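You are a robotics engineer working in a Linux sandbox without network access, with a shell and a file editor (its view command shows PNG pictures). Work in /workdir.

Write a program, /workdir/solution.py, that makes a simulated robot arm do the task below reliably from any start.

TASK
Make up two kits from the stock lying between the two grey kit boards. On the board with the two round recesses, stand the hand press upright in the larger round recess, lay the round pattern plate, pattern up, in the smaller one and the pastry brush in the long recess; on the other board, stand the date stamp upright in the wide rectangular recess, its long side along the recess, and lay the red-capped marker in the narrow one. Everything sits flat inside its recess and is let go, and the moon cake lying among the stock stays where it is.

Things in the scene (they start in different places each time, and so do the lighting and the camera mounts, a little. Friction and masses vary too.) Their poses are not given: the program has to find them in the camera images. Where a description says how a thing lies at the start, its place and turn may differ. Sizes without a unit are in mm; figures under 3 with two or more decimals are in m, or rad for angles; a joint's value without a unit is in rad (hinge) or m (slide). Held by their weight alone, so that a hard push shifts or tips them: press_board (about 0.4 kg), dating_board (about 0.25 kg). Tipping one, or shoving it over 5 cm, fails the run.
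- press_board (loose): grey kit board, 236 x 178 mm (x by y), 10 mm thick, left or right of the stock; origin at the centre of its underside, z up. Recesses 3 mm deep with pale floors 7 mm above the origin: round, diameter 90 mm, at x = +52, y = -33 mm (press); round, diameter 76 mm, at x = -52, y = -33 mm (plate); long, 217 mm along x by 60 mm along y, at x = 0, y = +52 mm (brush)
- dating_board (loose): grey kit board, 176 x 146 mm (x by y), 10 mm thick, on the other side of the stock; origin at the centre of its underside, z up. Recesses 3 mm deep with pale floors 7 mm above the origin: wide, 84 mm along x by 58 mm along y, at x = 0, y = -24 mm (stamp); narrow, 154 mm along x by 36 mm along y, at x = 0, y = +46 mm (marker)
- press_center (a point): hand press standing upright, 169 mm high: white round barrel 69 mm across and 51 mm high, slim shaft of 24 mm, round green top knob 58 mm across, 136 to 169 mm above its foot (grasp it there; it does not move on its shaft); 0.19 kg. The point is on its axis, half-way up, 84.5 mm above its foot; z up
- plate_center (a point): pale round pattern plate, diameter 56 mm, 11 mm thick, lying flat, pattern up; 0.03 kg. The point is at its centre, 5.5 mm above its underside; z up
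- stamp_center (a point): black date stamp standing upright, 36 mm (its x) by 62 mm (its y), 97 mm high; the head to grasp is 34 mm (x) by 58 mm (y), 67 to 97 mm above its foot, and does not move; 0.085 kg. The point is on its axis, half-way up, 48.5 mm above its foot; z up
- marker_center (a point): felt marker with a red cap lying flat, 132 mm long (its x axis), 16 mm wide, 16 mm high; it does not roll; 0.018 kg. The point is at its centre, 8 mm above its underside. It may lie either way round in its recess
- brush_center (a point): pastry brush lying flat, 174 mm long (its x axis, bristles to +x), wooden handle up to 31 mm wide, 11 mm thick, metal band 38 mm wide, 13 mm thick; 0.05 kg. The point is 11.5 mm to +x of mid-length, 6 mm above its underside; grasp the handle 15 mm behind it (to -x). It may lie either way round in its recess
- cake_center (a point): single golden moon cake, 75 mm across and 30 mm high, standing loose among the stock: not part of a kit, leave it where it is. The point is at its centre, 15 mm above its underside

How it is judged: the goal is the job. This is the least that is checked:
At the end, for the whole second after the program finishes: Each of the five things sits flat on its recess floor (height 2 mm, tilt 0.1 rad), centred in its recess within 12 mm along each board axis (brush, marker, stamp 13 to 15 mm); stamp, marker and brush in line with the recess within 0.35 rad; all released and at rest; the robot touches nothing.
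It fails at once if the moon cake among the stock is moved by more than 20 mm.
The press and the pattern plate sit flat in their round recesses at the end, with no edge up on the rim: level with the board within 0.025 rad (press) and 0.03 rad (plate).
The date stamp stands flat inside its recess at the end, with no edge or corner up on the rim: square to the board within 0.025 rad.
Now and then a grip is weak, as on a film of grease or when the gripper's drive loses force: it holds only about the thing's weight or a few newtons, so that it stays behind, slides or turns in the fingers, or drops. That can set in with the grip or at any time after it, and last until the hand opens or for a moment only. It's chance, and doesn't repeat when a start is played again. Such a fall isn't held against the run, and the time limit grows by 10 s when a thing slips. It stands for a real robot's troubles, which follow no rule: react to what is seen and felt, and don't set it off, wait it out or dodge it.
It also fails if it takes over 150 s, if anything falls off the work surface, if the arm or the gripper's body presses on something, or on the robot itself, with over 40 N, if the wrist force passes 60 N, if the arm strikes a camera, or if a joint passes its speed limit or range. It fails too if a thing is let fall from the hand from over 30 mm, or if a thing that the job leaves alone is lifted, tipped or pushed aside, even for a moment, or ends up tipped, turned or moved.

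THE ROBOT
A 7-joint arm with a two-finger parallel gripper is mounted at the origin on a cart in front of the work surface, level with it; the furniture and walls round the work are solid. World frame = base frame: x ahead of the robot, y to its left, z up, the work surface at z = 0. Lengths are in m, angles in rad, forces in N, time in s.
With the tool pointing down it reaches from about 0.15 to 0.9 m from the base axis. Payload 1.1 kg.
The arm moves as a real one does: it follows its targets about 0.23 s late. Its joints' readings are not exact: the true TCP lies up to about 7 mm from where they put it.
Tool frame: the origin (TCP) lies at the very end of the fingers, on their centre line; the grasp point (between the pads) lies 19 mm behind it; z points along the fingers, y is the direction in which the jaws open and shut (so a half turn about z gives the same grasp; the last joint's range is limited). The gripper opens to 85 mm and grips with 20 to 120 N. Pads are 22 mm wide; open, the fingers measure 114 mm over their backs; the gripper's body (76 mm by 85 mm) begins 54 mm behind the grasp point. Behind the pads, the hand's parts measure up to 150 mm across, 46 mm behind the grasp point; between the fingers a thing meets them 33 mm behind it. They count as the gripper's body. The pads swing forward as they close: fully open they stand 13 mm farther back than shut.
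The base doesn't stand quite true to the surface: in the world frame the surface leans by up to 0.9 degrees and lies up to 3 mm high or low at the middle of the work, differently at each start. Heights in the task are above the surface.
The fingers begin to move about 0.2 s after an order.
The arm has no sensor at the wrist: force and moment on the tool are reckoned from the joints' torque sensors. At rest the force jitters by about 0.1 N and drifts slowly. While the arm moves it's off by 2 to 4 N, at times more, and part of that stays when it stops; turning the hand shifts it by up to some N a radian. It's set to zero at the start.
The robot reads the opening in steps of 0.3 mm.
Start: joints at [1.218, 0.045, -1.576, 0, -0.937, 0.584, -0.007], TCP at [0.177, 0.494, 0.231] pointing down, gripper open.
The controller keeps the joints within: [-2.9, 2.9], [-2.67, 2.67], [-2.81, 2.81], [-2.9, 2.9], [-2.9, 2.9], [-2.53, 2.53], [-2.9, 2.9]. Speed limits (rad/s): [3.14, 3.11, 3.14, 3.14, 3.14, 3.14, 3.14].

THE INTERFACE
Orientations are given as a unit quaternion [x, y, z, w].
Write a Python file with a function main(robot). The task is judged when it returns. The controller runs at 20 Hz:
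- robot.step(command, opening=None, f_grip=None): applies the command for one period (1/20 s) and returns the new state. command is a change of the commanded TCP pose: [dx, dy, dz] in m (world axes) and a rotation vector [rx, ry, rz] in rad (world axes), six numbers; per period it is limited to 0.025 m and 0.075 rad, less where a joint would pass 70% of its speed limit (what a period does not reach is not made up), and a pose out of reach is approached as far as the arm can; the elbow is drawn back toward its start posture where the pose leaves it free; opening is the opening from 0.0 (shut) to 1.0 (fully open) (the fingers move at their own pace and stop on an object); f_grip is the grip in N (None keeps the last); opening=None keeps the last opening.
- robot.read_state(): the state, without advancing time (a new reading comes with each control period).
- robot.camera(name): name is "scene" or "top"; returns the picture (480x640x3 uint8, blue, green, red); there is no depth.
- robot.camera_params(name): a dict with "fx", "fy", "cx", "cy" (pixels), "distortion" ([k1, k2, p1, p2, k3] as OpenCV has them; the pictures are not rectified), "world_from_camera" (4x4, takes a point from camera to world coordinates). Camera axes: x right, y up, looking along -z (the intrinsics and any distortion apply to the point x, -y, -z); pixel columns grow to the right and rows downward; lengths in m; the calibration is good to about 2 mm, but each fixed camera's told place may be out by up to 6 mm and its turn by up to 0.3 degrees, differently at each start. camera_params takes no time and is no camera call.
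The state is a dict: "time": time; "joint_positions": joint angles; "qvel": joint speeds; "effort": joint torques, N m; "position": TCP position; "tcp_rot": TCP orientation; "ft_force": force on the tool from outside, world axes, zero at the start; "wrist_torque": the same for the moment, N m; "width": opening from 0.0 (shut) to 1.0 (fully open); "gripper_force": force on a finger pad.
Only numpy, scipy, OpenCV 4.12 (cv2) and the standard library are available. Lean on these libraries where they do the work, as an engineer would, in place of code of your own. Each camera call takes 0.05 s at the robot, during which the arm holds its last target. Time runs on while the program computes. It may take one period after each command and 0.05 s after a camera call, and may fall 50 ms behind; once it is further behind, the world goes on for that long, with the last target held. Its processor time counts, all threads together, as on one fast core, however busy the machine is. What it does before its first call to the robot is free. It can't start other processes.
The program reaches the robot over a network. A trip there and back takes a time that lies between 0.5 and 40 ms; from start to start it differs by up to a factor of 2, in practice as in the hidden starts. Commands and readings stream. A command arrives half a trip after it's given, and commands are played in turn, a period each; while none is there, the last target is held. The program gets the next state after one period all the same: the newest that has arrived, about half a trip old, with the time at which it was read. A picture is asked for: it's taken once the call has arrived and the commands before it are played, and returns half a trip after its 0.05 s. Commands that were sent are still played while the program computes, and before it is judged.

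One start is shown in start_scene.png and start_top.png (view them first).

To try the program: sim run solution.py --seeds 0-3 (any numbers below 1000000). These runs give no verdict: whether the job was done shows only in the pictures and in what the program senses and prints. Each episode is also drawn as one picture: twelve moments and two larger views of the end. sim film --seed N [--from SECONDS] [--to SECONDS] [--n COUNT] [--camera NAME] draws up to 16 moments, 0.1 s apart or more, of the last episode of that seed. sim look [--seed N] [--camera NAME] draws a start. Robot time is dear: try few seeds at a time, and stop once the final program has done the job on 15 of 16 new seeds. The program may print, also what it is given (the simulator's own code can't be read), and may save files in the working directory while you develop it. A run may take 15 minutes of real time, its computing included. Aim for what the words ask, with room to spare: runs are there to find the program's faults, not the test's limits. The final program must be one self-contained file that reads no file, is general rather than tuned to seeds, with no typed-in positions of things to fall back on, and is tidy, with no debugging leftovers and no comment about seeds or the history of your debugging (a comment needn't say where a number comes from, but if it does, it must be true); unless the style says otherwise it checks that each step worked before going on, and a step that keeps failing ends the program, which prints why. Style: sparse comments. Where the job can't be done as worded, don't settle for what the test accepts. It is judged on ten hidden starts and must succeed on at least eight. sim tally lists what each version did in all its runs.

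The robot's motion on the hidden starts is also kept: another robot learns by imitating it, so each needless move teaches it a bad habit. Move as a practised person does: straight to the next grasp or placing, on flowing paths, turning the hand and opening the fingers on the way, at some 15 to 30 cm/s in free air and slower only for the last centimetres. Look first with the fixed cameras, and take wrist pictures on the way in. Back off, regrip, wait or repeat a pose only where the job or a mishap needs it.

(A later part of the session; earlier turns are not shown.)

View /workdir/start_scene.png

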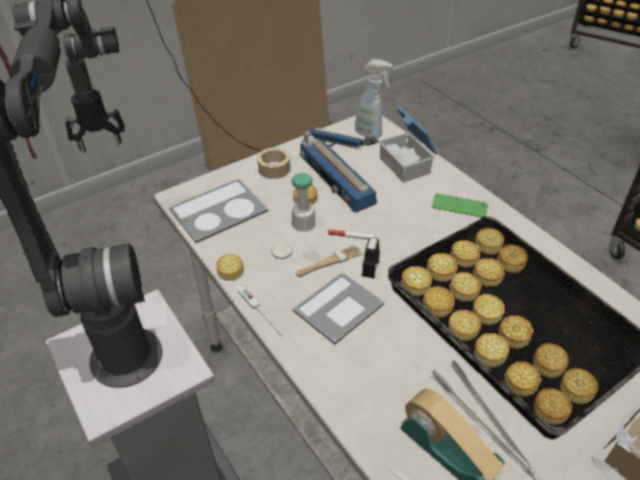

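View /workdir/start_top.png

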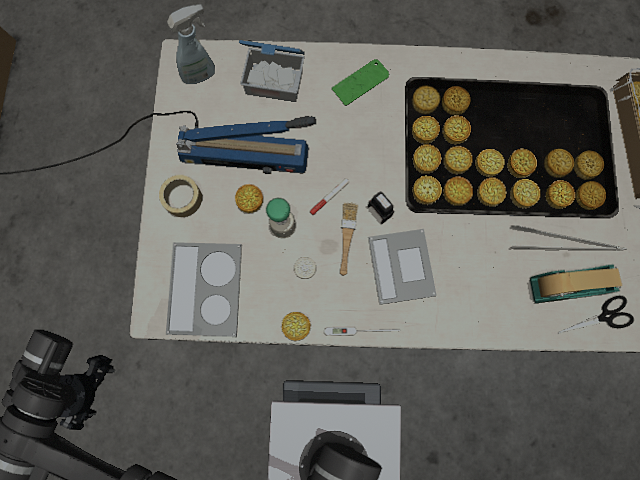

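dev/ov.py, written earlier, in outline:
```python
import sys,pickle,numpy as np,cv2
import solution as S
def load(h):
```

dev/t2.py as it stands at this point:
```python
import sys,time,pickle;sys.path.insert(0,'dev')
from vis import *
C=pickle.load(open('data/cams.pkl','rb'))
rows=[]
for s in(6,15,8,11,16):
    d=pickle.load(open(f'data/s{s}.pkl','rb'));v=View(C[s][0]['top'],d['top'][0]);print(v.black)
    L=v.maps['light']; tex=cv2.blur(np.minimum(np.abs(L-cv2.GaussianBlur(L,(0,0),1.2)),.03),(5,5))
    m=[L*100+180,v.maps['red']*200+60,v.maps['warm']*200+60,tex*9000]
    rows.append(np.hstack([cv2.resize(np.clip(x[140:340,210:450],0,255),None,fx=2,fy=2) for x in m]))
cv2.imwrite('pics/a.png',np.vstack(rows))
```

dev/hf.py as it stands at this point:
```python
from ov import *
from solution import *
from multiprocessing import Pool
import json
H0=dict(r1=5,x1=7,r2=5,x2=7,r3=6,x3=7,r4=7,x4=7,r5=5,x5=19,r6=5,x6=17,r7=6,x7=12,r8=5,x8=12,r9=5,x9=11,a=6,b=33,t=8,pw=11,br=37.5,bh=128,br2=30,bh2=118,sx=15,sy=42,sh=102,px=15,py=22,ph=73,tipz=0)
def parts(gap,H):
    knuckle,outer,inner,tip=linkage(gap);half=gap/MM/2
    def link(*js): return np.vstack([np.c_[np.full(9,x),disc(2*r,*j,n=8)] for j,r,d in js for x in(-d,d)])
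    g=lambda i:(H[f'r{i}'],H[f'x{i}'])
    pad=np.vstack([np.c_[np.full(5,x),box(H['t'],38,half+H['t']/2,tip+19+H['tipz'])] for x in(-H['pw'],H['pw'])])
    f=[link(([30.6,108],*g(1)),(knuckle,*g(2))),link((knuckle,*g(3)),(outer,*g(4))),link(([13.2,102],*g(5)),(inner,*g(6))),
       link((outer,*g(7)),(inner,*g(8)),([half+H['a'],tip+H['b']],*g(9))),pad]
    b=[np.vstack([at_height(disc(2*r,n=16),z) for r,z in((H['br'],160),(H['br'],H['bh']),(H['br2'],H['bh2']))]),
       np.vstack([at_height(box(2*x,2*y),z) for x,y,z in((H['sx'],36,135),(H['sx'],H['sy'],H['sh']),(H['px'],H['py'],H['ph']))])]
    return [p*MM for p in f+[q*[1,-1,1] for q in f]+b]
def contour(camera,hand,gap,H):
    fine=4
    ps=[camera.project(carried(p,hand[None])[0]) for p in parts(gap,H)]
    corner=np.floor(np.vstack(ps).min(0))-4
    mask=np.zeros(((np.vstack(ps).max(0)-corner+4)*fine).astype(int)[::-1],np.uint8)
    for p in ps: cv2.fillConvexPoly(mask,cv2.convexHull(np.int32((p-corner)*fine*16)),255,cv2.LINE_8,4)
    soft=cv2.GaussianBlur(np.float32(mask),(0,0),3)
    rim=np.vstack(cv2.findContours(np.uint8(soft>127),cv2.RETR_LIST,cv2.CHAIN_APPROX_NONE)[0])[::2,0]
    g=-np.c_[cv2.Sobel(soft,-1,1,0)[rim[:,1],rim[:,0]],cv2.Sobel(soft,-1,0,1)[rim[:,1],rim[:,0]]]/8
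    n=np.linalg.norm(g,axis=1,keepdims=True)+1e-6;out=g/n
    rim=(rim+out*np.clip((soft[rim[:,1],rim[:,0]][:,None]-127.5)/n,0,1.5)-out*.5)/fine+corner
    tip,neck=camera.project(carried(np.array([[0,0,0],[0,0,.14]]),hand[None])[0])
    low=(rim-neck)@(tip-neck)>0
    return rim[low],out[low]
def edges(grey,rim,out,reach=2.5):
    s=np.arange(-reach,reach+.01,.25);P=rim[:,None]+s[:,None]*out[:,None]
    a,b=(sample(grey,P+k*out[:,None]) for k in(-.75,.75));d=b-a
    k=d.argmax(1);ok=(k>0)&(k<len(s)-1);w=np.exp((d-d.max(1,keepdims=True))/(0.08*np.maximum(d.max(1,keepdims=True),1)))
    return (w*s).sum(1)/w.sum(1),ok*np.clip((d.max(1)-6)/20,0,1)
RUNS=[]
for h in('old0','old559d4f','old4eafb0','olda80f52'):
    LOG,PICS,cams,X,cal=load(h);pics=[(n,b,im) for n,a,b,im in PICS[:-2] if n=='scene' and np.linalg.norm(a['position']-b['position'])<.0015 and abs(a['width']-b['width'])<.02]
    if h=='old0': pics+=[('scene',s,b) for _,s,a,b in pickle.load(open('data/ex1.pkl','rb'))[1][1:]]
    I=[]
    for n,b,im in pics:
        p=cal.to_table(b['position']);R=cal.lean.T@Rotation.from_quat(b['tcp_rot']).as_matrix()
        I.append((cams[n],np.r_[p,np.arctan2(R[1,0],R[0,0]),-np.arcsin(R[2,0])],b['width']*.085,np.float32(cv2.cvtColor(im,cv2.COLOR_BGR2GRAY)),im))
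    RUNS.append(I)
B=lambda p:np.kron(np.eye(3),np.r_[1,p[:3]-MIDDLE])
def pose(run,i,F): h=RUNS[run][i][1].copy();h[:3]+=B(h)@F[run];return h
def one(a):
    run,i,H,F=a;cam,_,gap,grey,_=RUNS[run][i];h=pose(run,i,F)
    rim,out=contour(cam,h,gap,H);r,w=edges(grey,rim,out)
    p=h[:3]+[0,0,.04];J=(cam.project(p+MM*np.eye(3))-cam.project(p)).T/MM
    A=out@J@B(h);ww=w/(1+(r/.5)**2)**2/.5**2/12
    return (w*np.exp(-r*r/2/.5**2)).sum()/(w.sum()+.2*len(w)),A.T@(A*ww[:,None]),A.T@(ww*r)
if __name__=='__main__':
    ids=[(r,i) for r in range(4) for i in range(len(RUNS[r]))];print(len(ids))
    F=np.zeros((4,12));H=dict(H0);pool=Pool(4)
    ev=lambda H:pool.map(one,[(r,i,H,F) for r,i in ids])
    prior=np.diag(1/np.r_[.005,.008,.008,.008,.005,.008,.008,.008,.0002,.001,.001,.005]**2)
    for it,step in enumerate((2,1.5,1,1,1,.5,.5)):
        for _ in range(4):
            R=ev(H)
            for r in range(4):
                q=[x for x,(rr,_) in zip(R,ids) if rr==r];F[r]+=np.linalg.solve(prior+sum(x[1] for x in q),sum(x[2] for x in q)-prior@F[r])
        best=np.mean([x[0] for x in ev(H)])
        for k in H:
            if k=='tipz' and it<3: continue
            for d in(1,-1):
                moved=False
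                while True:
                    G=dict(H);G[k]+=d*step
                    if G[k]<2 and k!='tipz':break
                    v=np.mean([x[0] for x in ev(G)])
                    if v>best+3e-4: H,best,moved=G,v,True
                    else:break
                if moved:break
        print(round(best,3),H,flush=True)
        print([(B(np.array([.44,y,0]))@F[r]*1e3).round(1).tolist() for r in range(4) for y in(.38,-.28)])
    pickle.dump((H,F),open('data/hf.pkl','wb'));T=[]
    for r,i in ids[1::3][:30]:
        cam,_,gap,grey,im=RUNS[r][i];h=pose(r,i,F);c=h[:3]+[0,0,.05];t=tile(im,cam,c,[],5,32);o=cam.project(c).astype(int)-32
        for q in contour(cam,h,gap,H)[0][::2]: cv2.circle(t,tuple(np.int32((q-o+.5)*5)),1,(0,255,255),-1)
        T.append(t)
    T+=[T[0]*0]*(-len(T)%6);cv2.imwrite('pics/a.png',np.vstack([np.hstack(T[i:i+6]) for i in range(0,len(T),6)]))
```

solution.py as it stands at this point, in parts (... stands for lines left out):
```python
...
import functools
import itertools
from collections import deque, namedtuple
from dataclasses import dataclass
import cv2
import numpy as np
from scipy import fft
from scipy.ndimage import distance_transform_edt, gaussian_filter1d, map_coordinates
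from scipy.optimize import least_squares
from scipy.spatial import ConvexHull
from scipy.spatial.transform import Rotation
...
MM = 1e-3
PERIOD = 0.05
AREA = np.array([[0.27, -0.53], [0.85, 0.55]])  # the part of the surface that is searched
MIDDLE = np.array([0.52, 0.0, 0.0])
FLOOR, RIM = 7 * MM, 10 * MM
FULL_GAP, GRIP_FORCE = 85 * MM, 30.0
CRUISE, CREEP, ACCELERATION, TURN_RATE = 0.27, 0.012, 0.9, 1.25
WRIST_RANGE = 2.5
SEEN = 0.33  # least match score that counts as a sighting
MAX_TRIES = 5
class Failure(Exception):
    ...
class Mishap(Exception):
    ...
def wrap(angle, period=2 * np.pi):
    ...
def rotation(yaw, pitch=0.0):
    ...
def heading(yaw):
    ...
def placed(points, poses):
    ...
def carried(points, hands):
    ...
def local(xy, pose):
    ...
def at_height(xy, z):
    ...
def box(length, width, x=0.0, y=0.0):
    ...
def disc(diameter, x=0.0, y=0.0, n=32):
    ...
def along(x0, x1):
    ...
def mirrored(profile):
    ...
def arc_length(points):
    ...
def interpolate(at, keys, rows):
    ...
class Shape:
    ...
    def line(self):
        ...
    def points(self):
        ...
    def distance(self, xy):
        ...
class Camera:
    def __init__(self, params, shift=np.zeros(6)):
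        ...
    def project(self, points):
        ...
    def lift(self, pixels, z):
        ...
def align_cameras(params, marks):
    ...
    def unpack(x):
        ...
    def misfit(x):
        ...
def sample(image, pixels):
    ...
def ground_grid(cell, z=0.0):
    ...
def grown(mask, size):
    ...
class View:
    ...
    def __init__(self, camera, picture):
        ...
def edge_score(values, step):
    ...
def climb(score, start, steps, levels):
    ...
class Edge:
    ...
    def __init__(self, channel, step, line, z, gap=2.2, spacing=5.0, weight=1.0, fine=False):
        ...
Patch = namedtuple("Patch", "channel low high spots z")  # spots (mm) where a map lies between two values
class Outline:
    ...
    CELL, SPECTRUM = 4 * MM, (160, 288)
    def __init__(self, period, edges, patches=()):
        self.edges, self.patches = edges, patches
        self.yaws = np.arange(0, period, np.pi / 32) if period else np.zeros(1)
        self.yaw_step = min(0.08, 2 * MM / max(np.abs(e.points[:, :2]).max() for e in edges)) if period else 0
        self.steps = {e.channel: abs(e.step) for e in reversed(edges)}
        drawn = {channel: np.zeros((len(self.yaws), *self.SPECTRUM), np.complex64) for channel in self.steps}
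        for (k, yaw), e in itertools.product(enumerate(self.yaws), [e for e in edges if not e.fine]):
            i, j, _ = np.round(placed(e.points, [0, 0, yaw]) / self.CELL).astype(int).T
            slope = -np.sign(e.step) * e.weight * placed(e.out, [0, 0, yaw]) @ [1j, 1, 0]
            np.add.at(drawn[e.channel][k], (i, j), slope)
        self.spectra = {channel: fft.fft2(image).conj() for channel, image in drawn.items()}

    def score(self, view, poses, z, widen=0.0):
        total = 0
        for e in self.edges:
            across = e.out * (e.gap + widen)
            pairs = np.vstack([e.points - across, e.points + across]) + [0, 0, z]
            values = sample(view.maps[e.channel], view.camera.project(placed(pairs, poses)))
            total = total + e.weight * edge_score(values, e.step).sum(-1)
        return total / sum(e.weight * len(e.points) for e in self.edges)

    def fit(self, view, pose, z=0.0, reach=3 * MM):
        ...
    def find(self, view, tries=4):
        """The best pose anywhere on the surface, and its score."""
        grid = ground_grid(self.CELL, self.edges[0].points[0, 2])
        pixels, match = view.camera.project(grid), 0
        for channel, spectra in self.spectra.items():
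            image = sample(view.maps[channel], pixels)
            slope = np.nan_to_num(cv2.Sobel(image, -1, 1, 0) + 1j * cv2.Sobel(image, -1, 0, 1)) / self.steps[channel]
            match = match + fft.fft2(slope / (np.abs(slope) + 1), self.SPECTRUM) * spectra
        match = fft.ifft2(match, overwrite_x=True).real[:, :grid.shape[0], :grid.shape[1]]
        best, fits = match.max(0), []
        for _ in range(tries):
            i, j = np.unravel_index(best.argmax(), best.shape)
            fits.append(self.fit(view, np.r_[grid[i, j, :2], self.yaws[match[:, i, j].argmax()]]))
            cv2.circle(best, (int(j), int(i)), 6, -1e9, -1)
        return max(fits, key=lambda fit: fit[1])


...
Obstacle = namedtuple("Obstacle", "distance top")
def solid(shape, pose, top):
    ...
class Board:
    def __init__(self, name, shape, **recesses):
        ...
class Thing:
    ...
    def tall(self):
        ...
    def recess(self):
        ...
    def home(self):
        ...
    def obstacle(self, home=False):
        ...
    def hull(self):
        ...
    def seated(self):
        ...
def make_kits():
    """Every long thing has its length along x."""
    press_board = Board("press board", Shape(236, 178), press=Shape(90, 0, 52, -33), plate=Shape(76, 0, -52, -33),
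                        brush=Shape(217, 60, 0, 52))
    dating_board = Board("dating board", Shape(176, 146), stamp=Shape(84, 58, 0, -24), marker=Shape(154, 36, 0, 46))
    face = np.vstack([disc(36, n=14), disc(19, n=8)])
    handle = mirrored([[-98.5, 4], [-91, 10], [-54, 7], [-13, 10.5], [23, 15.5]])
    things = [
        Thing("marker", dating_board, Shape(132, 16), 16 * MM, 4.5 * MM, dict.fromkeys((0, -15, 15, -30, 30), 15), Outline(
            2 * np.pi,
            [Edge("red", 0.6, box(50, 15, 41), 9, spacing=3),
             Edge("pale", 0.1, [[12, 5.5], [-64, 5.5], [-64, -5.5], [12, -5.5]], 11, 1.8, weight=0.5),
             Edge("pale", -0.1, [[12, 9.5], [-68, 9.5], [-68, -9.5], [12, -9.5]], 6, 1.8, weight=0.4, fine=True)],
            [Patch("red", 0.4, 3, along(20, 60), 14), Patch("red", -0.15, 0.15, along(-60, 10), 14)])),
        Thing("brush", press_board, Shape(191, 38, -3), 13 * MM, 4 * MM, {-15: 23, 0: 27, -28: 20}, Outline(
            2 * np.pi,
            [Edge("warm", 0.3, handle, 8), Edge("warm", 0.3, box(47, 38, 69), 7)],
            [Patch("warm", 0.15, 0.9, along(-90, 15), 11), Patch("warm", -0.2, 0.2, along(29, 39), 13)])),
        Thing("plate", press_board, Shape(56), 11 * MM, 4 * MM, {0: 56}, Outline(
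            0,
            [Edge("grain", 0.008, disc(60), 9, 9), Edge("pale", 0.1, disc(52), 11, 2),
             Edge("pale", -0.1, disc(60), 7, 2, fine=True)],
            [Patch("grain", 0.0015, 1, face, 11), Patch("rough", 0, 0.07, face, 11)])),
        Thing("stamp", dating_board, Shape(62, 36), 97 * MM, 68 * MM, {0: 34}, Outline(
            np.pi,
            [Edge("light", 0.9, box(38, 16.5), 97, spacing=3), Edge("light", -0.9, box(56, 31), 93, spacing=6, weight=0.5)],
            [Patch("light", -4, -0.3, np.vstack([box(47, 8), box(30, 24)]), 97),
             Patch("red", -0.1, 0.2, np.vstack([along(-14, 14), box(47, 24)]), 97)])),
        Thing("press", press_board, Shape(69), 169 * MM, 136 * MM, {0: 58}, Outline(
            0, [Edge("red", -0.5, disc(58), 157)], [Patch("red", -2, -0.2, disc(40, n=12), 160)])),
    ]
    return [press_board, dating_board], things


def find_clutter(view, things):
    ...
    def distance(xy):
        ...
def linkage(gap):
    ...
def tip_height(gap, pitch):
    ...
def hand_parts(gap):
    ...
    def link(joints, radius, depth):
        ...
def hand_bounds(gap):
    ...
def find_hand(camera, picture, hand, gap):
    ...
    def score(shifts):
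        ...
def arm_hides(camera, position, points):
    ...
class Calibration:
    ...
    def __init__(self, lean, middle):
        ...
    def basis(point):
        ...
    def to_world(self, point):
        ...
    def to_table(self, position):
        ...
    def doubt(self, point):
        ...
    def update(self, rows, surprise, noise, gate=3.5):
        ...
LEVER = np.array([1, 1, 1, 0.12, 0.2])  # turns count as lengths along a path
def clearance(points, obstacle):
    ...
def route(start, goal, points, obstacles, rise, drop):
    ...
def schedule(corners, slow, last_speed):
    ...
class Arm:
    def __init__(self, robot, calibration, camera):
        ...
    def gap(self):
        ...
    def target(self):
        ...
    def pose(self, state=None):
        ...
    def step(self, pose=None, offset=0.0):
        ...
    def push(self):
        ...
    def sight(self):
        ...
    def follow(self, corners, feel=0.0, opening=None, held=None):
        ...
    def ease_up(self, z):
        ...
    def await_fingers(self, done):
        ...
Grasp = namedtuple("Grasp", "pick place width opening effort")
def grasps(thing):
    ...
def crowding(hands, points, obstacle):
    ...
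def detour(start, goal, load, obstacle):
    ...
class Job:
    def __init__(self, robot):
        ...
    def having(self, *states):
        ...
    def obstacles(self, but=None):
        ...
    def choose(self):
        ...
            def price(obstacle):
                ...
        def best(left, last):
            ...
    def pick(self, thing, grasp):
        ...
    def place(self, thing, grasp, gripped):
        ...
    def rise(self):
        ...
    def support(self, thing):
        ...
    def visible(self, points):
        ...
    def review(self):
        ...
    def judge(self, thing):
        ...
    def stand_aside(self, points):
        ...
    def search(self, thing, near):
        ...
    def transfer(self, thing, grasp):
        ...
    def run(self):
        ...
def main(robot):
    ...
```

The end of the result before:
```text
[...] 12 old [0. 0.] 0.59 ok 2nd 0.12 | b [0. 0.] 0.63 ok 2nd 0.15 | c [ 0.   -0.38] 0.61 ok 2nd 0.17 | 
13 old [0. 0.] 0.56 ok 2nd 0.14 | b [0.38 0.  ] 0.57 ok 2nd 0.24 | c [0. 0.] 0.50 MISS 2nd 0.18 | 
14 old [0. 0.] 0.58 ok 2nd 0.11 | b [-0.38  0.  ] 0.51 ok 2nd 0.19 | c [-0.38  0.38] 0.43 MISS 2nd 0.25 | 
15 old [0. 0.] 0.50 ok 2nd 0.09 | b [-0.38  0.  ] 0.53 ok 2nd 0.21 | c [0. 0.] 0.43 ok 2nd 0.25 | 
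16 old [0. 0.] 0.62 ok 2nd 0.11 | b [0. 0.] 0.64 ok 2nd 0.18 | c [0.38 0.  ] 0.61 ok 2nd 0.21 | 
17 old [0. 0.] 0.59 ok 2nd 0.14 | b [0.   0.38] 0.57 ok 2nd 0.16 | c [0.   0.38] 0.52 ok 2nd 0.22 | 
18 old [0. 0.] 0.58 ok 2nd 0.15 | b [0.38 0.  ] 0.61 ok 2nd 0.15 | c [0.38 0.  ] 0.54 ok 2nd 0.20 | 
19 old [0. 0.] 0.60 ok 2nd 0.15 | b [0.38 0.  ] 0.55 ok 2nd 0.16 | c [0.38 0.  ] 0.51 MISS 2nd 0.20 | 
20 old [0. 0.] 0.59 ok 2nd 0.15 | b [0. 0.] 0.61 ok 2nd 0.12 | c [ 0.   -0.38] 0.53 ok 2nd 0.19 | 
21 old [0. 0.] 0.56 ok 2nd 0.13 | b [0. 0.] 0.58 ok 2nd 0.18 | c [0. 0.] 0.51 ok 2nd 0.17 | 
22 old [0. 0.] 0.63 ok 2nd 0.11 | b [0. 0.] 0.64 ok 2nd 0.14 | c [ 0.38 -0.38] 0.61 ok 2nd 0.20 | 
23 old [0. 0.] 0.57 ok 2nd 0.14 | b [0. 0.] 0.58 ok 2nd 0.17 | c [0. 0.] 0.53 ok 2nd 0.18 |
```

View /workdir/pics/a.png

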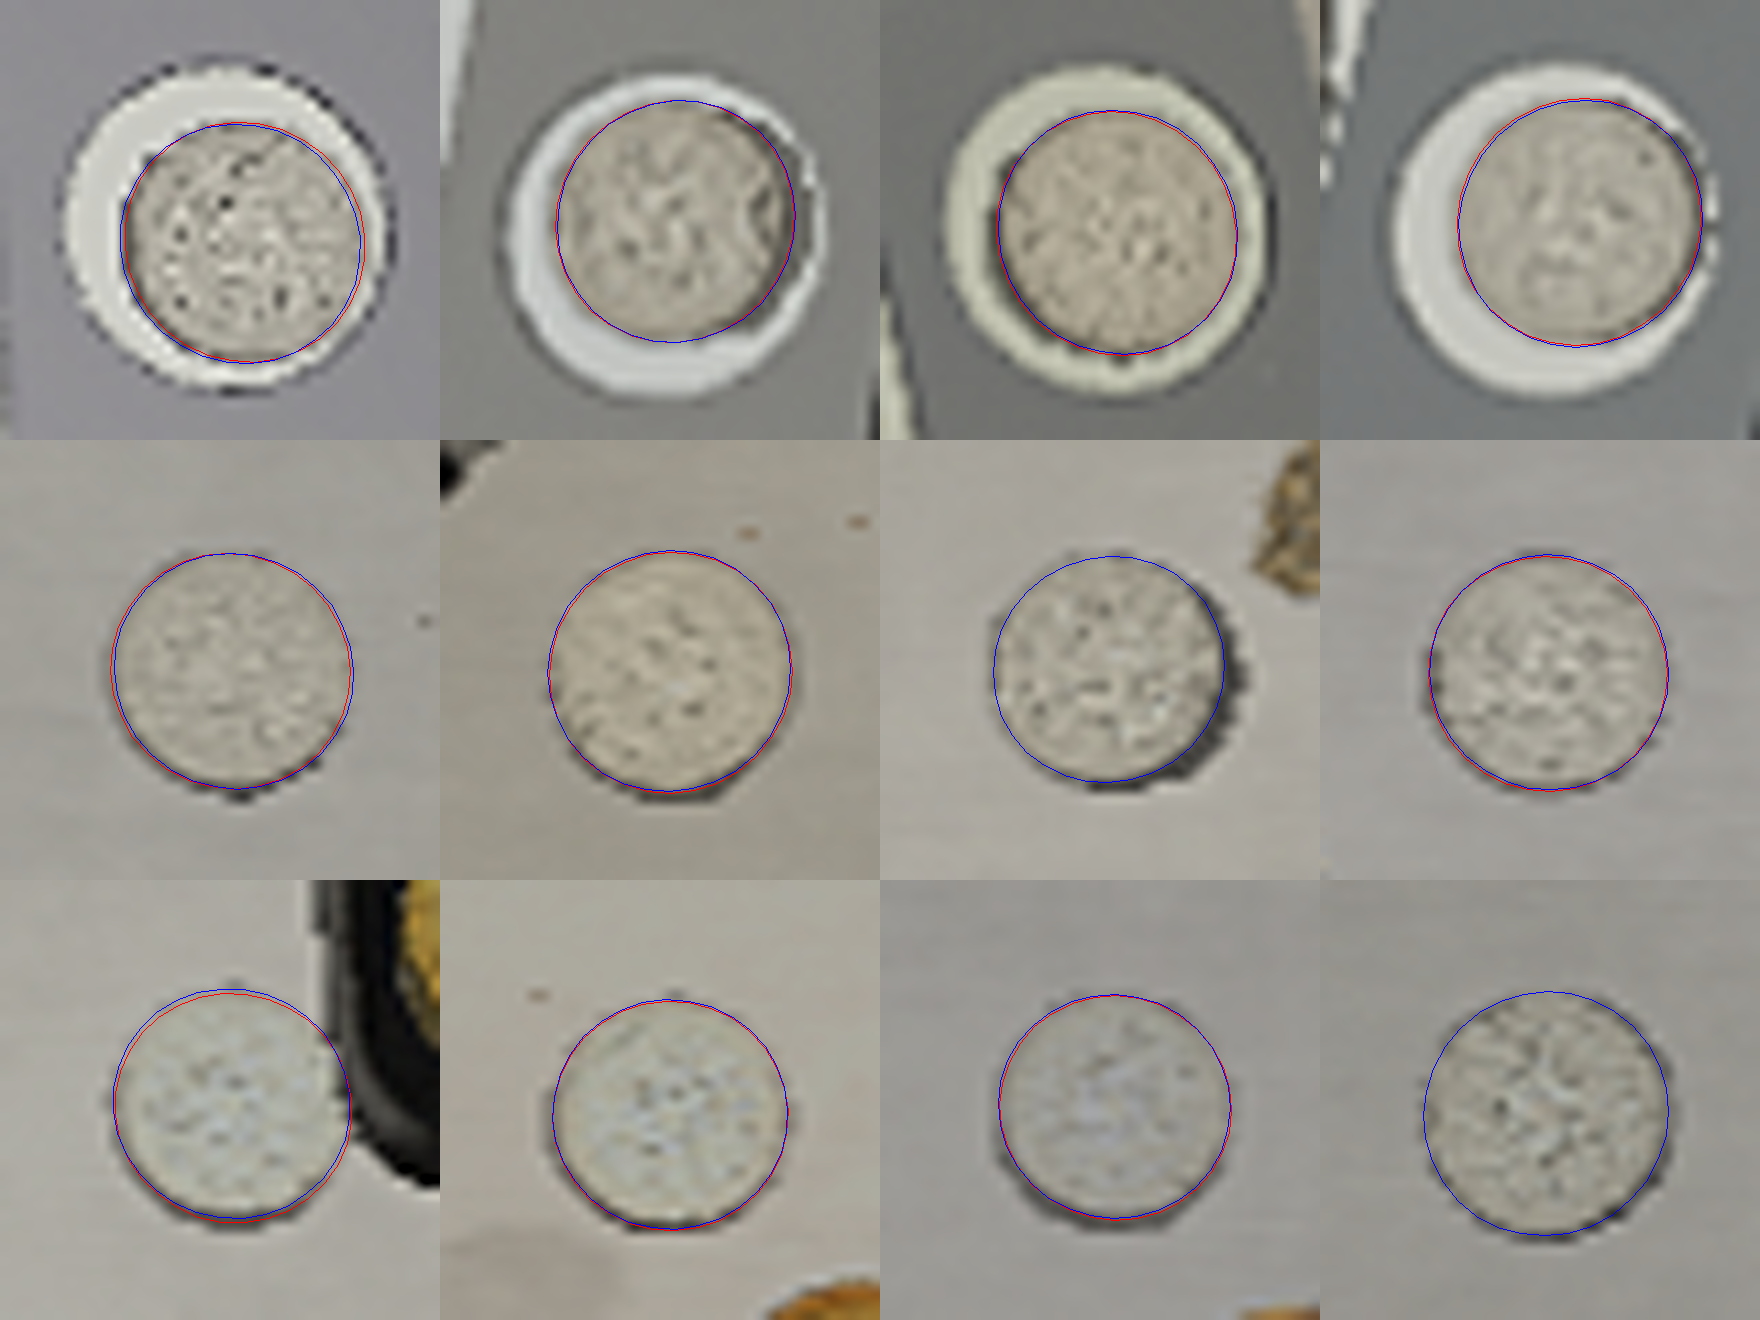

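```bash
cd /workdir; python3 - <<'E'
s=open('solution.py').read()
a=s.index('        drawn = {channel: np.zeros');b=s.index('    def score(self, view, poses')
s=s[:a]+'''        self.total = sum(e.weight * len(e.points) for e in edges)
        coarse = [e for e in edges if not e.fine]
        self.edge_spectra = {channel: self.spectra([(e.points, -np.sign(e.step) * e.weight * e.out @ [1j, 1, 0])
                                                    for e in coarse if e.channel == channel], 1) for channel in self.steps}
        self.patch_spectra = [self.spectra([(at_height(p.spots * MM, 0), 0.4 * self.total / len(p.spots))], 0) for p in patches]

    def spectra(self, marks, turning):
        """Spectra, one for each yaw, of weights laid at points; `turning` weights are directions."""
        drawn = np.zeros((len(self.yaws), *self.SPECTRUM), np.complex64)
        for (k, yaw), (points, weights) in itertools.product(enumerate(self.yaws), marks):
            i, j, _ = np.round(placed(points, [0, 0, yaw]) / self.CELL).astype(int).T
            np.add.at(drawn[k], (i, j), weights * np.exp(-1j * yaw * turning))
        return fft.fft2(drawn).conj()

'''+s[b:]
s=s.replace("return total / sum(e.weight * len(e.points) for e in self.edges)","return total / self.total")
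s=s.replace('''        for channel, spectra in self.spectra.items():''','''        for patch, spectra in zip(self.patches, self.patch_spectra):
            image = sample(view.maps[patch.channel], pixels)
            match = match + fft.fft2(np.float32((image > patch.low) & (image < patch.high)), self.SPECTRUM) * spectra
        for channel, spectra in self.edge_spectra.items():''')
a=s.index('            [Edge("grain", 0.008');b=s.index('        Thing("stamp"')
s=s[:a]+'''            [Edge("grain", 0.008, disc(57), 9, 7.5, weight=0.5), Edge("pale", 0.06, disc(52), 11, 2, weight=0.6, fine=True),
             Edge("pale", -0.06, disc(59), 8, 2, fine=True)],
            [Patch("grain", 0.003, 1, face, 11), Patch("rough", 0, 0.13, face, 11)])),
'''+s[b:]
s=s.replace("face = np.vstack([disc(36, n=14), disc(19, n=8)])","face = np.vstack([disc(40, n=18), disc(26, n=12), disc(10, n=5)])")
open('solution.py','w').write(s)
E
cat > dev/t9.py <<'E'
from ov import *
from solution import *
import time
B,TH=make_kits()
def show(v,name,truth=None):
    t=''
    for th in TH:
        p,s=th.outline.find(v);m=v.im.copy();th.pose=p
        cv2.fillConvexPoly(m,cv2.convexHull(np.int32(v.camera.project(th.hull()))),(160,160,160))
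        t+=f'{th.name[:2]} {s:.2f}/{th.outline.find(View(v.camera,m),6)[1]:.2f}'+(f' d{np.linalg.norm(p[:2]-truth[th.name][1][:2])*1e3:.0f}' if truth else '')+' | '
    print(name,t)
for h in sys.argv[1:]:
    LOG,PICS,cams,X,cal=load(h);v=View(cams['top'],PICS[-2][3]);v.im=PICS[-2][3];show(v,h,X['things'])
for s in range(20):
    d=pickle.load(open(f'data/s{s}.pkl','rb'));v=View(Camera(d['top_p']),d['top'][0]);v.im=d['top'][0];show(v,s)
E
export OMP_NUM_THREADS=1 OPENBLAS_NUM_THREADS=1; python3 dev/t9.py olda80f52 old4eafb0 old559d4f old0
python3 - <<'E'
s=open('dev/hf.py').read()
s=s.replace("/(w.sum()+.2*len(w))","/len(w)")
s=s.replace("RUNS=[]","RUNS=[];TR=[];TH=make_kits()[1]")
s=s.replace("    RUNS.append(I)","""    RUNS.append(I);v=View(cams['top'],PICS[-2][3]);tr=[]
    for th in TH[:4]:
        home=X['things'][th.name][1];fits=[th.outline.fit(v,home+[0,0,k*np.pi],FLOOR,.009) for k in(0,1)];p,sc=max(fits,key=lambda f:f[1])
        rel=[st for (st,_,o),(st2,_,o2) in zip(LOG,LOG[1:]) if o==0 and o2>0 and np.linalg.norm(cal.to_table(st['position'])[:2]-home[:2])<.04][-1]
        q=cal.to_table(rel['position']);R=cal.lean.T@Rotation.from_quat(rel['tcp_rot']).as_matrix();n=R[:,1]*[1,1,0]
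        if sc>.35: tr.append((q,n,(p[:2]-q[:2])@n[:2],th.name))
    TR.append(tr)""")
s=s.replace("F[r]+=np.linalg.solve(prior+sum(x[1] for x in q),sum(x[2] for x in q)-prior@F[r])","A=np.array([n@B(p) for p,n,*_ in TR[r]])/4e-4;e=np.array([x[2] for x in TR[r]])/4e-4;F[r]+=np.linalg.solve(prior+A.T@A+sum(x[1] for x in q),sum(x[2] for x in q)-prior@F[r]+A.T@(e-A@F[r]))")
s=s.replace("        print([(B(np","        print([(nm[:2],round(e*1e3,1),round((e-n@B(p)@F[r])*1e3,1)) for r in range(4) for p,n,e,nm in TR[r]] if it in(0,6) else '')\n        print([(B(np")
s=s.replace("H0=dict(r1=5,x1=7,r2=5,x2=7,r3=6,x3=7,r4=7,x4=7,r5=5,x5=19,r6=5,x6=17,r7=6,x7=12,r8=5,x8=12,r9=5,x9=11,a=6,b=33,t=8,pw=11,br=37.5,bh=128,br2=30,bh2=118,sx=15,sy=42,sh=102,px=15,py=22,ph=73,tipz=0)",
"H0=dict(r1=4,x1=7,r2=5,x2=10,r3=5,x3=10,r4=6,x4=11,r5=6,x5=17,r6=4,x6=13,r7=4,x7=10,r8=4,x8=10,r9=5,x9=8,a=6,b=33,t=8,pw=10,br=37,bh=130,br2=28,bh2=118,sx=14,sy=38,sh=102,px=10,py=20,ph=73,tipz=0,t2=10)")
s=s.replace("box(H['t'],38,half+H['t']/2,tip+19+H['tipz'])]","[[half,tip+H['tipz']],[half+H['t'],tip+H['tipz']],[half+H['t2'],tip+38],[half,tip+38],[half,tip+38]]]")
s=s.replace("if k=='tipz' and it<3: continue","")
open('dev/hf.py','w').write(s)
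E
time python3 dev/hf.py | sed 's/np.float64//g'
```

View /workdir/pics/a.png

```text
olda80f52 ma 0.48/0.10 d6 | br 0.61/0.31 d4 | pl 0.16/0.10 d21 | st 0.60/0.27 d14 | pr 0.62/0.20 d2 | 
old4eafb0 ma 0.69/0.10 d4 | br 0.55/0.29 d5 | pl 0.16/0.12 d16 | st 0.53/0.40 d8 | pr 0.64/0.19 d5 | 
old559d4f ma 0.66/0.11 d4 | br 0.64/0.29 d3 | pl 0.16/0.14 d436 | st 0.54/0.25 d4 | pr 0.64/0.20 d7 | 
old0 ma 0.61/0.10 d6 | br 0.64/0.30 d8 | pl 0.52/0.15 d6 | st 0.55/0.25 d5 | pr 0.64/0.20 d4 | 
0 ma 0.64/0.10 | br 0.62/0.29 | pl 0.13/0.13 | st 0.65/0.23 | pr 0.62/0.18 | 
1 ma 0.60/0.11 | br 0.63/0.27 | pl 0.63/0.16 | st 0.57/0.23 | pr 0.61/0.20 | 
2 ma 0.66/0.10 | br 0.62/0.30 | pl 0.64/0.11 | st 0.64/0.28 | pr 0.61/0.20 | 
3 ma 0.63/0.11 | br 0.62/0.31 | pl 0.65/0.11 | st 0.55/0.24 | pr 0.61/0.19 | 
4 ma 0.64/0.10 | br 0.62/0.37 | pl 0.53/0.21 | st 0.58/0.27 | pr 0.62/0.22 | 
5 ma 0.63/0.10 | br 0.63/0.43 | pl 0.49/0.17 | st 0.58/0.28 | pr 0.62/0.20 | 
6 ma 0.58/0.09 | br 0.58/0.26 | pl 0.62/0.15 | st 0.50/0.26 | pr 0.53/0.15 | 
7 ma 0.64/0.12 | br 0.63/0.29 | pl 0.72/0.15 | st 0.53/0.29 | pr 0.63/0.20 | 
8 ma 0.66/0.10 | br 0.63/0.33 | pl 0.67/0.15 | st 0.57/0.28 | pr 0.62/0.19 | 
9 ma 0.60/0.11 | br 0.62/0.29 | pl 0.62/0.21 | st 0.60/0.26 | pr 0.61/0.17 | 
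10 ma 0.57/0.08 | br 0.59/0.34 | pl 0.54/0.18 | st 0.50/0.25 | pr 0.56/0.16 | 
11 ma 0.35/0.10 | br 0.62/0.30 | pl 0.56/0.16 | st 0.66/0.25 | pr 0.61/0.18 | 
12 ma 0.59/0.11 | br 0.62/0.30 | pl 0.68/0.13 | st 0.53/0.25 | pr 0.66/0.21 | 
13 ma 0.60/0.09 | br 0.39/0.28 | pl 0.61/0.13 | st 0.54/0.22 | pr 0.55/0.14 | 
14 ma 0.62/0.09 | br 0.61/0.28 | pl 0.14/0.13 | st 0.54/0.24 | pr 0.64/0.18 | 
15 ma 0.54/0.08 | br 0.57/0.38 | pl 0.58/0.16 | st 0.49/0.25 | pr 0.49/0.12 | 
16 ma 0.64/0.10 | br 0.63/0.30 | pl 0.46/0.17 | st 0.53/0.26 | pr 0.62/0.19 | 
17 ma 0.61/0.10 | br 0.57/0.41 | pl 0.14/0.20 | st 0.51/0.22 | pr 0.52/0.16 | 
18 ma 0.65/0.10 | br 0.52/0.28 | pl 0.68/0.18 | st 0.62/0.24 | pr 0.62/0.18 | 
19 ma 0.60/0.08 | br 0.59/0.29 | pl 0.61/0.16 | st 0.50/0.26 | pr 0.60/0.14 | 
82
0.588 {'r1': 2, 'x1': 3, 'r2': 7, 'x2': 10, 'r3': 5, 'x3': 12, 'r4': 6, 'x4': 11, 'r5': 6, 'x5': 17, 'r6': 4, 'x6': 13, 'r7': 2, 'x7': 4, 'r8': 4, 'x8': 10, 'r9': 3, 'x9': 8, 'a': 6, 'b': 33, 't': 6, 'pw': 8, 'br': 37, 'bh': 134, 'br2': 26, 'bh2': 118, 'sx': 8, 'sy': 38, 'sh': 102, 'px': 8, 'py': 18, 'ph': 73, 'tipz': 0, 't2': 14}
[('ma', (0.4), (1.3)), ('br', (9.0), (-0.4)), ('pl', (10.2), (1.5)), ('st', (1.4), (1.6)), ('ma', (6.4), (0.1)), ('br', (1.6), (-0.1)), ('pl', (2.4), (0.2)), ('st', (6.0), (0.3)), ('ma', (3.4), (-0.4)), ('br', (5.7), (0.1)), ('pl', (5.4), (0.6)), ('st', (3.6), (0.6)), ('ma', (6.2), (0.2)), ('br', (4.7), (0.6)), ('pl', (4.4), (-0.1))]
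[[-2.7, -8.5, 0.9], [-1.2, -0.5, 0.1], [-2.0, -5.9, 0.5], [-1.6, -2.1, -0.0], [-0.3, -5.3, 0.6], [-0.9, -3.2, -0.0], [-2.2, -5.9, 0.2], [-2.3, -3.8, 0.1]]
0.628 {'r1': 2, 'x1': 3, 'r2': 2.5, 'x2': 8.5, 'r3': 5, 'x3': 12, 'r4': 4.5, 'x4': 11, 'r5': 7.5, 'x5': 17, 'r6': 2.5, 'x6': 13, 'r7': 3.5, 'x7': 4, 'r8': 5.5, 'x8': 10, 'r9': 3, 'x9': 5.0, 'a': 6, 'b': 33, 't': 6, 'pw': 8, 'br': 37, 'bh': 132.5, 'br2': 26, 'bh2': 118, 'sx': 8, 'sy': 39.5, 'sh': 103.5, 'px': 8, 'py': 16.5, 'ph': 73, 'tipz': 1.5, 't2': 14}

[[-3.3, -8.5, 0.8], [-1.6, -1.0, -0.1], [-2.0, -5.9, 0.4], [-1.7, -2.2, -0.0], [-0.4, -5.4, 0.5], [-1.3, -3.2, -0.1], [-2.2, -5.8, 0.2], [-2.6, -3.6, 0.0]]
0.641 {'r1': 3, 'x1': 3, 'r2': 2.5, 'x2': 8.5, 'r3': 5, 'x3': 12, 'r4': 4.5, 'x4': 11, 'r5': 8.5, 'x5': 17, 'r6': 2.5, 'x6': 12, 'r7': 3.5, 'x7': 4, 'r8': 5.5, 'x8': 10, 'r9': 2, 'x9': 5.0, 'a': 6, 'b': 33, 't': 7, 'pw': 8, 'br': 37, 'bh': 133.5, 'br2': 26, 'bh2': 118, 'sx': 8, 'sy': 39.5, 'sh': 103.5, 'px': 7, 'py': 16.5, 'ph': 73, 'tipz': 2.5, 't2': 14}

[[-3.3, -8.6, 0.8], [-1.8, -1.3, -0.3], [-2.1, -5.9, 0.4], [-1.9, -2.2, -0.2], [-0.6, -5.5, 0.5], [-1.6, -3.2, -0.1], [-2.5, -5.8, 0.2], [-2.7, -3.6, 0.0]]
0.644 {'r1': 3, 'x1': 3, 'r2': 2.5, 'x2': 8.5, 'r3': 5, 'x3': 12, 'r4': 4.5, 'x4': 11, 'r5': 9.5, 'x5': 17, 'r6': 2.5, 'x6': 12, 'r7': 3.5, 'x7': 4, 'r8': 5.5, 'x8': 10, 'r9': 2, 'x9': 5.0, 'a': 6, 'b': 33, 't': 7, 'pw': 8, 'br': 37, 'bh': 133.5, 'br2': 25, 'bh2': 118, 'sx': 8, 'sy': 39.5, 'sh': 103.5, 'px': 7, 'py': 16.5, 'ph': 73, 'tipz': 2.5, 't2': 14}

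[[-3.4, -8.7, 0.7], [-2.0, -1.5, -0.4], [-2.0, -5.9, 0.4], [-2.0, -2.2, -0.2], [-0.7, -5.6, 0.5], [-1.8, -3.2, -0.2], [-2.5, -5.8, 0.2], [-2.8, -3.6, -0.0]]
0.645 {'r1': 3, 'x1': 3, 'r2': 2.5, 'x2': 8.5, 'r3': 5, 'x3': 12, 'r4': 4.5, 'x4': 11, 'r5': 9.5, 'x5': 17, 'r6': 2.5, 'x6': 12, 'r7': 3.5, 'x7': 4, 'r8': 5.5, 'x8': 10, 'r9': 2, 'x9': 5.0, 'a': 6, 'b': 33, 't': 7, 'pw': 8, 'br': 37, 'bh': 133.5, 'br2': 25, 'bh2': 118, 'sx': 8, 'sy': 39.5, 'sh': 103.5, 'px': 7, 'py': 16.5, 'ph': 73, 'tipz': 2.5, 't2': 14}

[[-3.4, -8.7, 0.7], [-2.0, -1.5, -0.4], [-2.0, -5.9, 0.4], [-2.0, -2.2, -0.2], [-0.7, -5.6, 0.5], [-1.8, -3.2, -0.2], [-2.6, -5.8, 0.2], [-2.8, -3.6, -0.0]]
0.648 {'r1': 3, 'x1': 3, 'r2': 2.5, 'x2': 8.5, 'r3': 5, 'x3': 12, 'r4': 4.5, 'x4': 11.5, 'r5': 9.5, 'x5': 17.5, 'r6': 2.5, 'x6': 12, 'r7': 3.5, 'x7': 4, 'r8': 5.5, 'x8': 10, 'r9': 2, 'x9': 5.0, 'a': 6, 'b': 33, 't': 7, 'pw': 8, 'br': 36.5, 'bh': 132.5, 'br2': 25, 'bh2': 118, 'sx': 8, 'sy': 39.5, 'sh': 103.5, 'px': 7, 'py': 16.0, 'ph': 73, 'tipz': 2.5, 't2': 14}

[[-3.4, -8.7, 0.7], [-2.0, -1.5, -0.4], [-2.0, -5.9, 0.4], [-2.0, -2.2, -0.2], [-0.7, -5.6, 0.5], [-1.9, -3.2, -0.2], [-2.6, -5.8, 0.2], [-2.8, -3.6, -0.0]]
0.652 {'r1': 3, 'x1': 3, 'r2': 2.5, 'x2': 8.5, 'r3': 5, 'x3': 11.5, 'r4': 4.5, 'x4': 11.5, 'r5': 9.0, 'x5': 17.5, 'r6': 2.5, 'x6': 12, 'r7': 3.5, 'x7': 4, 'r8': 5.5, 'x8': 10, 'r9': 2, 'x9': 5.0, 'a': 6, 'b': 33, 't': 7, 'pw': 8, 'br': 36.5, 'bh': 132.5, 'br2': 25, 'bh2': 118, 'sx': 8, 'sy': 39.5, 'sh': 103.5, 'px': 7, 'py': 16.0, 'ph': 73, 'tipz': 2.5, 't2': 14}
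[('ma', (0.4), (1.8)), ('br', (9.0), (-0.8)), ('pl', (10.2), (1.6)), ('st', (1.4), (0.9)), ('ma', (6.4), (0.1)), ('br', (1.6), (-0.3)), ('pl', (2.4), (0.0)), ('st', (6.0), (0.1)), ('ma', (3.4), (-0.4)), ('br', (5.7), (-0.1)), ('pl', (5.4), (0.9)), ('st', (3.6), (0.3)), ('ma', (6.2), (0.2)), ('br', (4.7), (0.7)), ('pl', (4.4), (-0.3))]
[[-3.5, -8.7, 0.7], [-1.9, -1.4, -0.4], [-2.0, -5.9, 0.4], [-1.9, -2.3, -0.2], [-0.7, -5.5, 0.5], [-1.7, -3.2, -0.1], [-2.5, -5.8, 0.2], [-3.0, -3.5, 0.0]]

real	2m5.449s
user	7m24.278s
sys	0m2.520s
```

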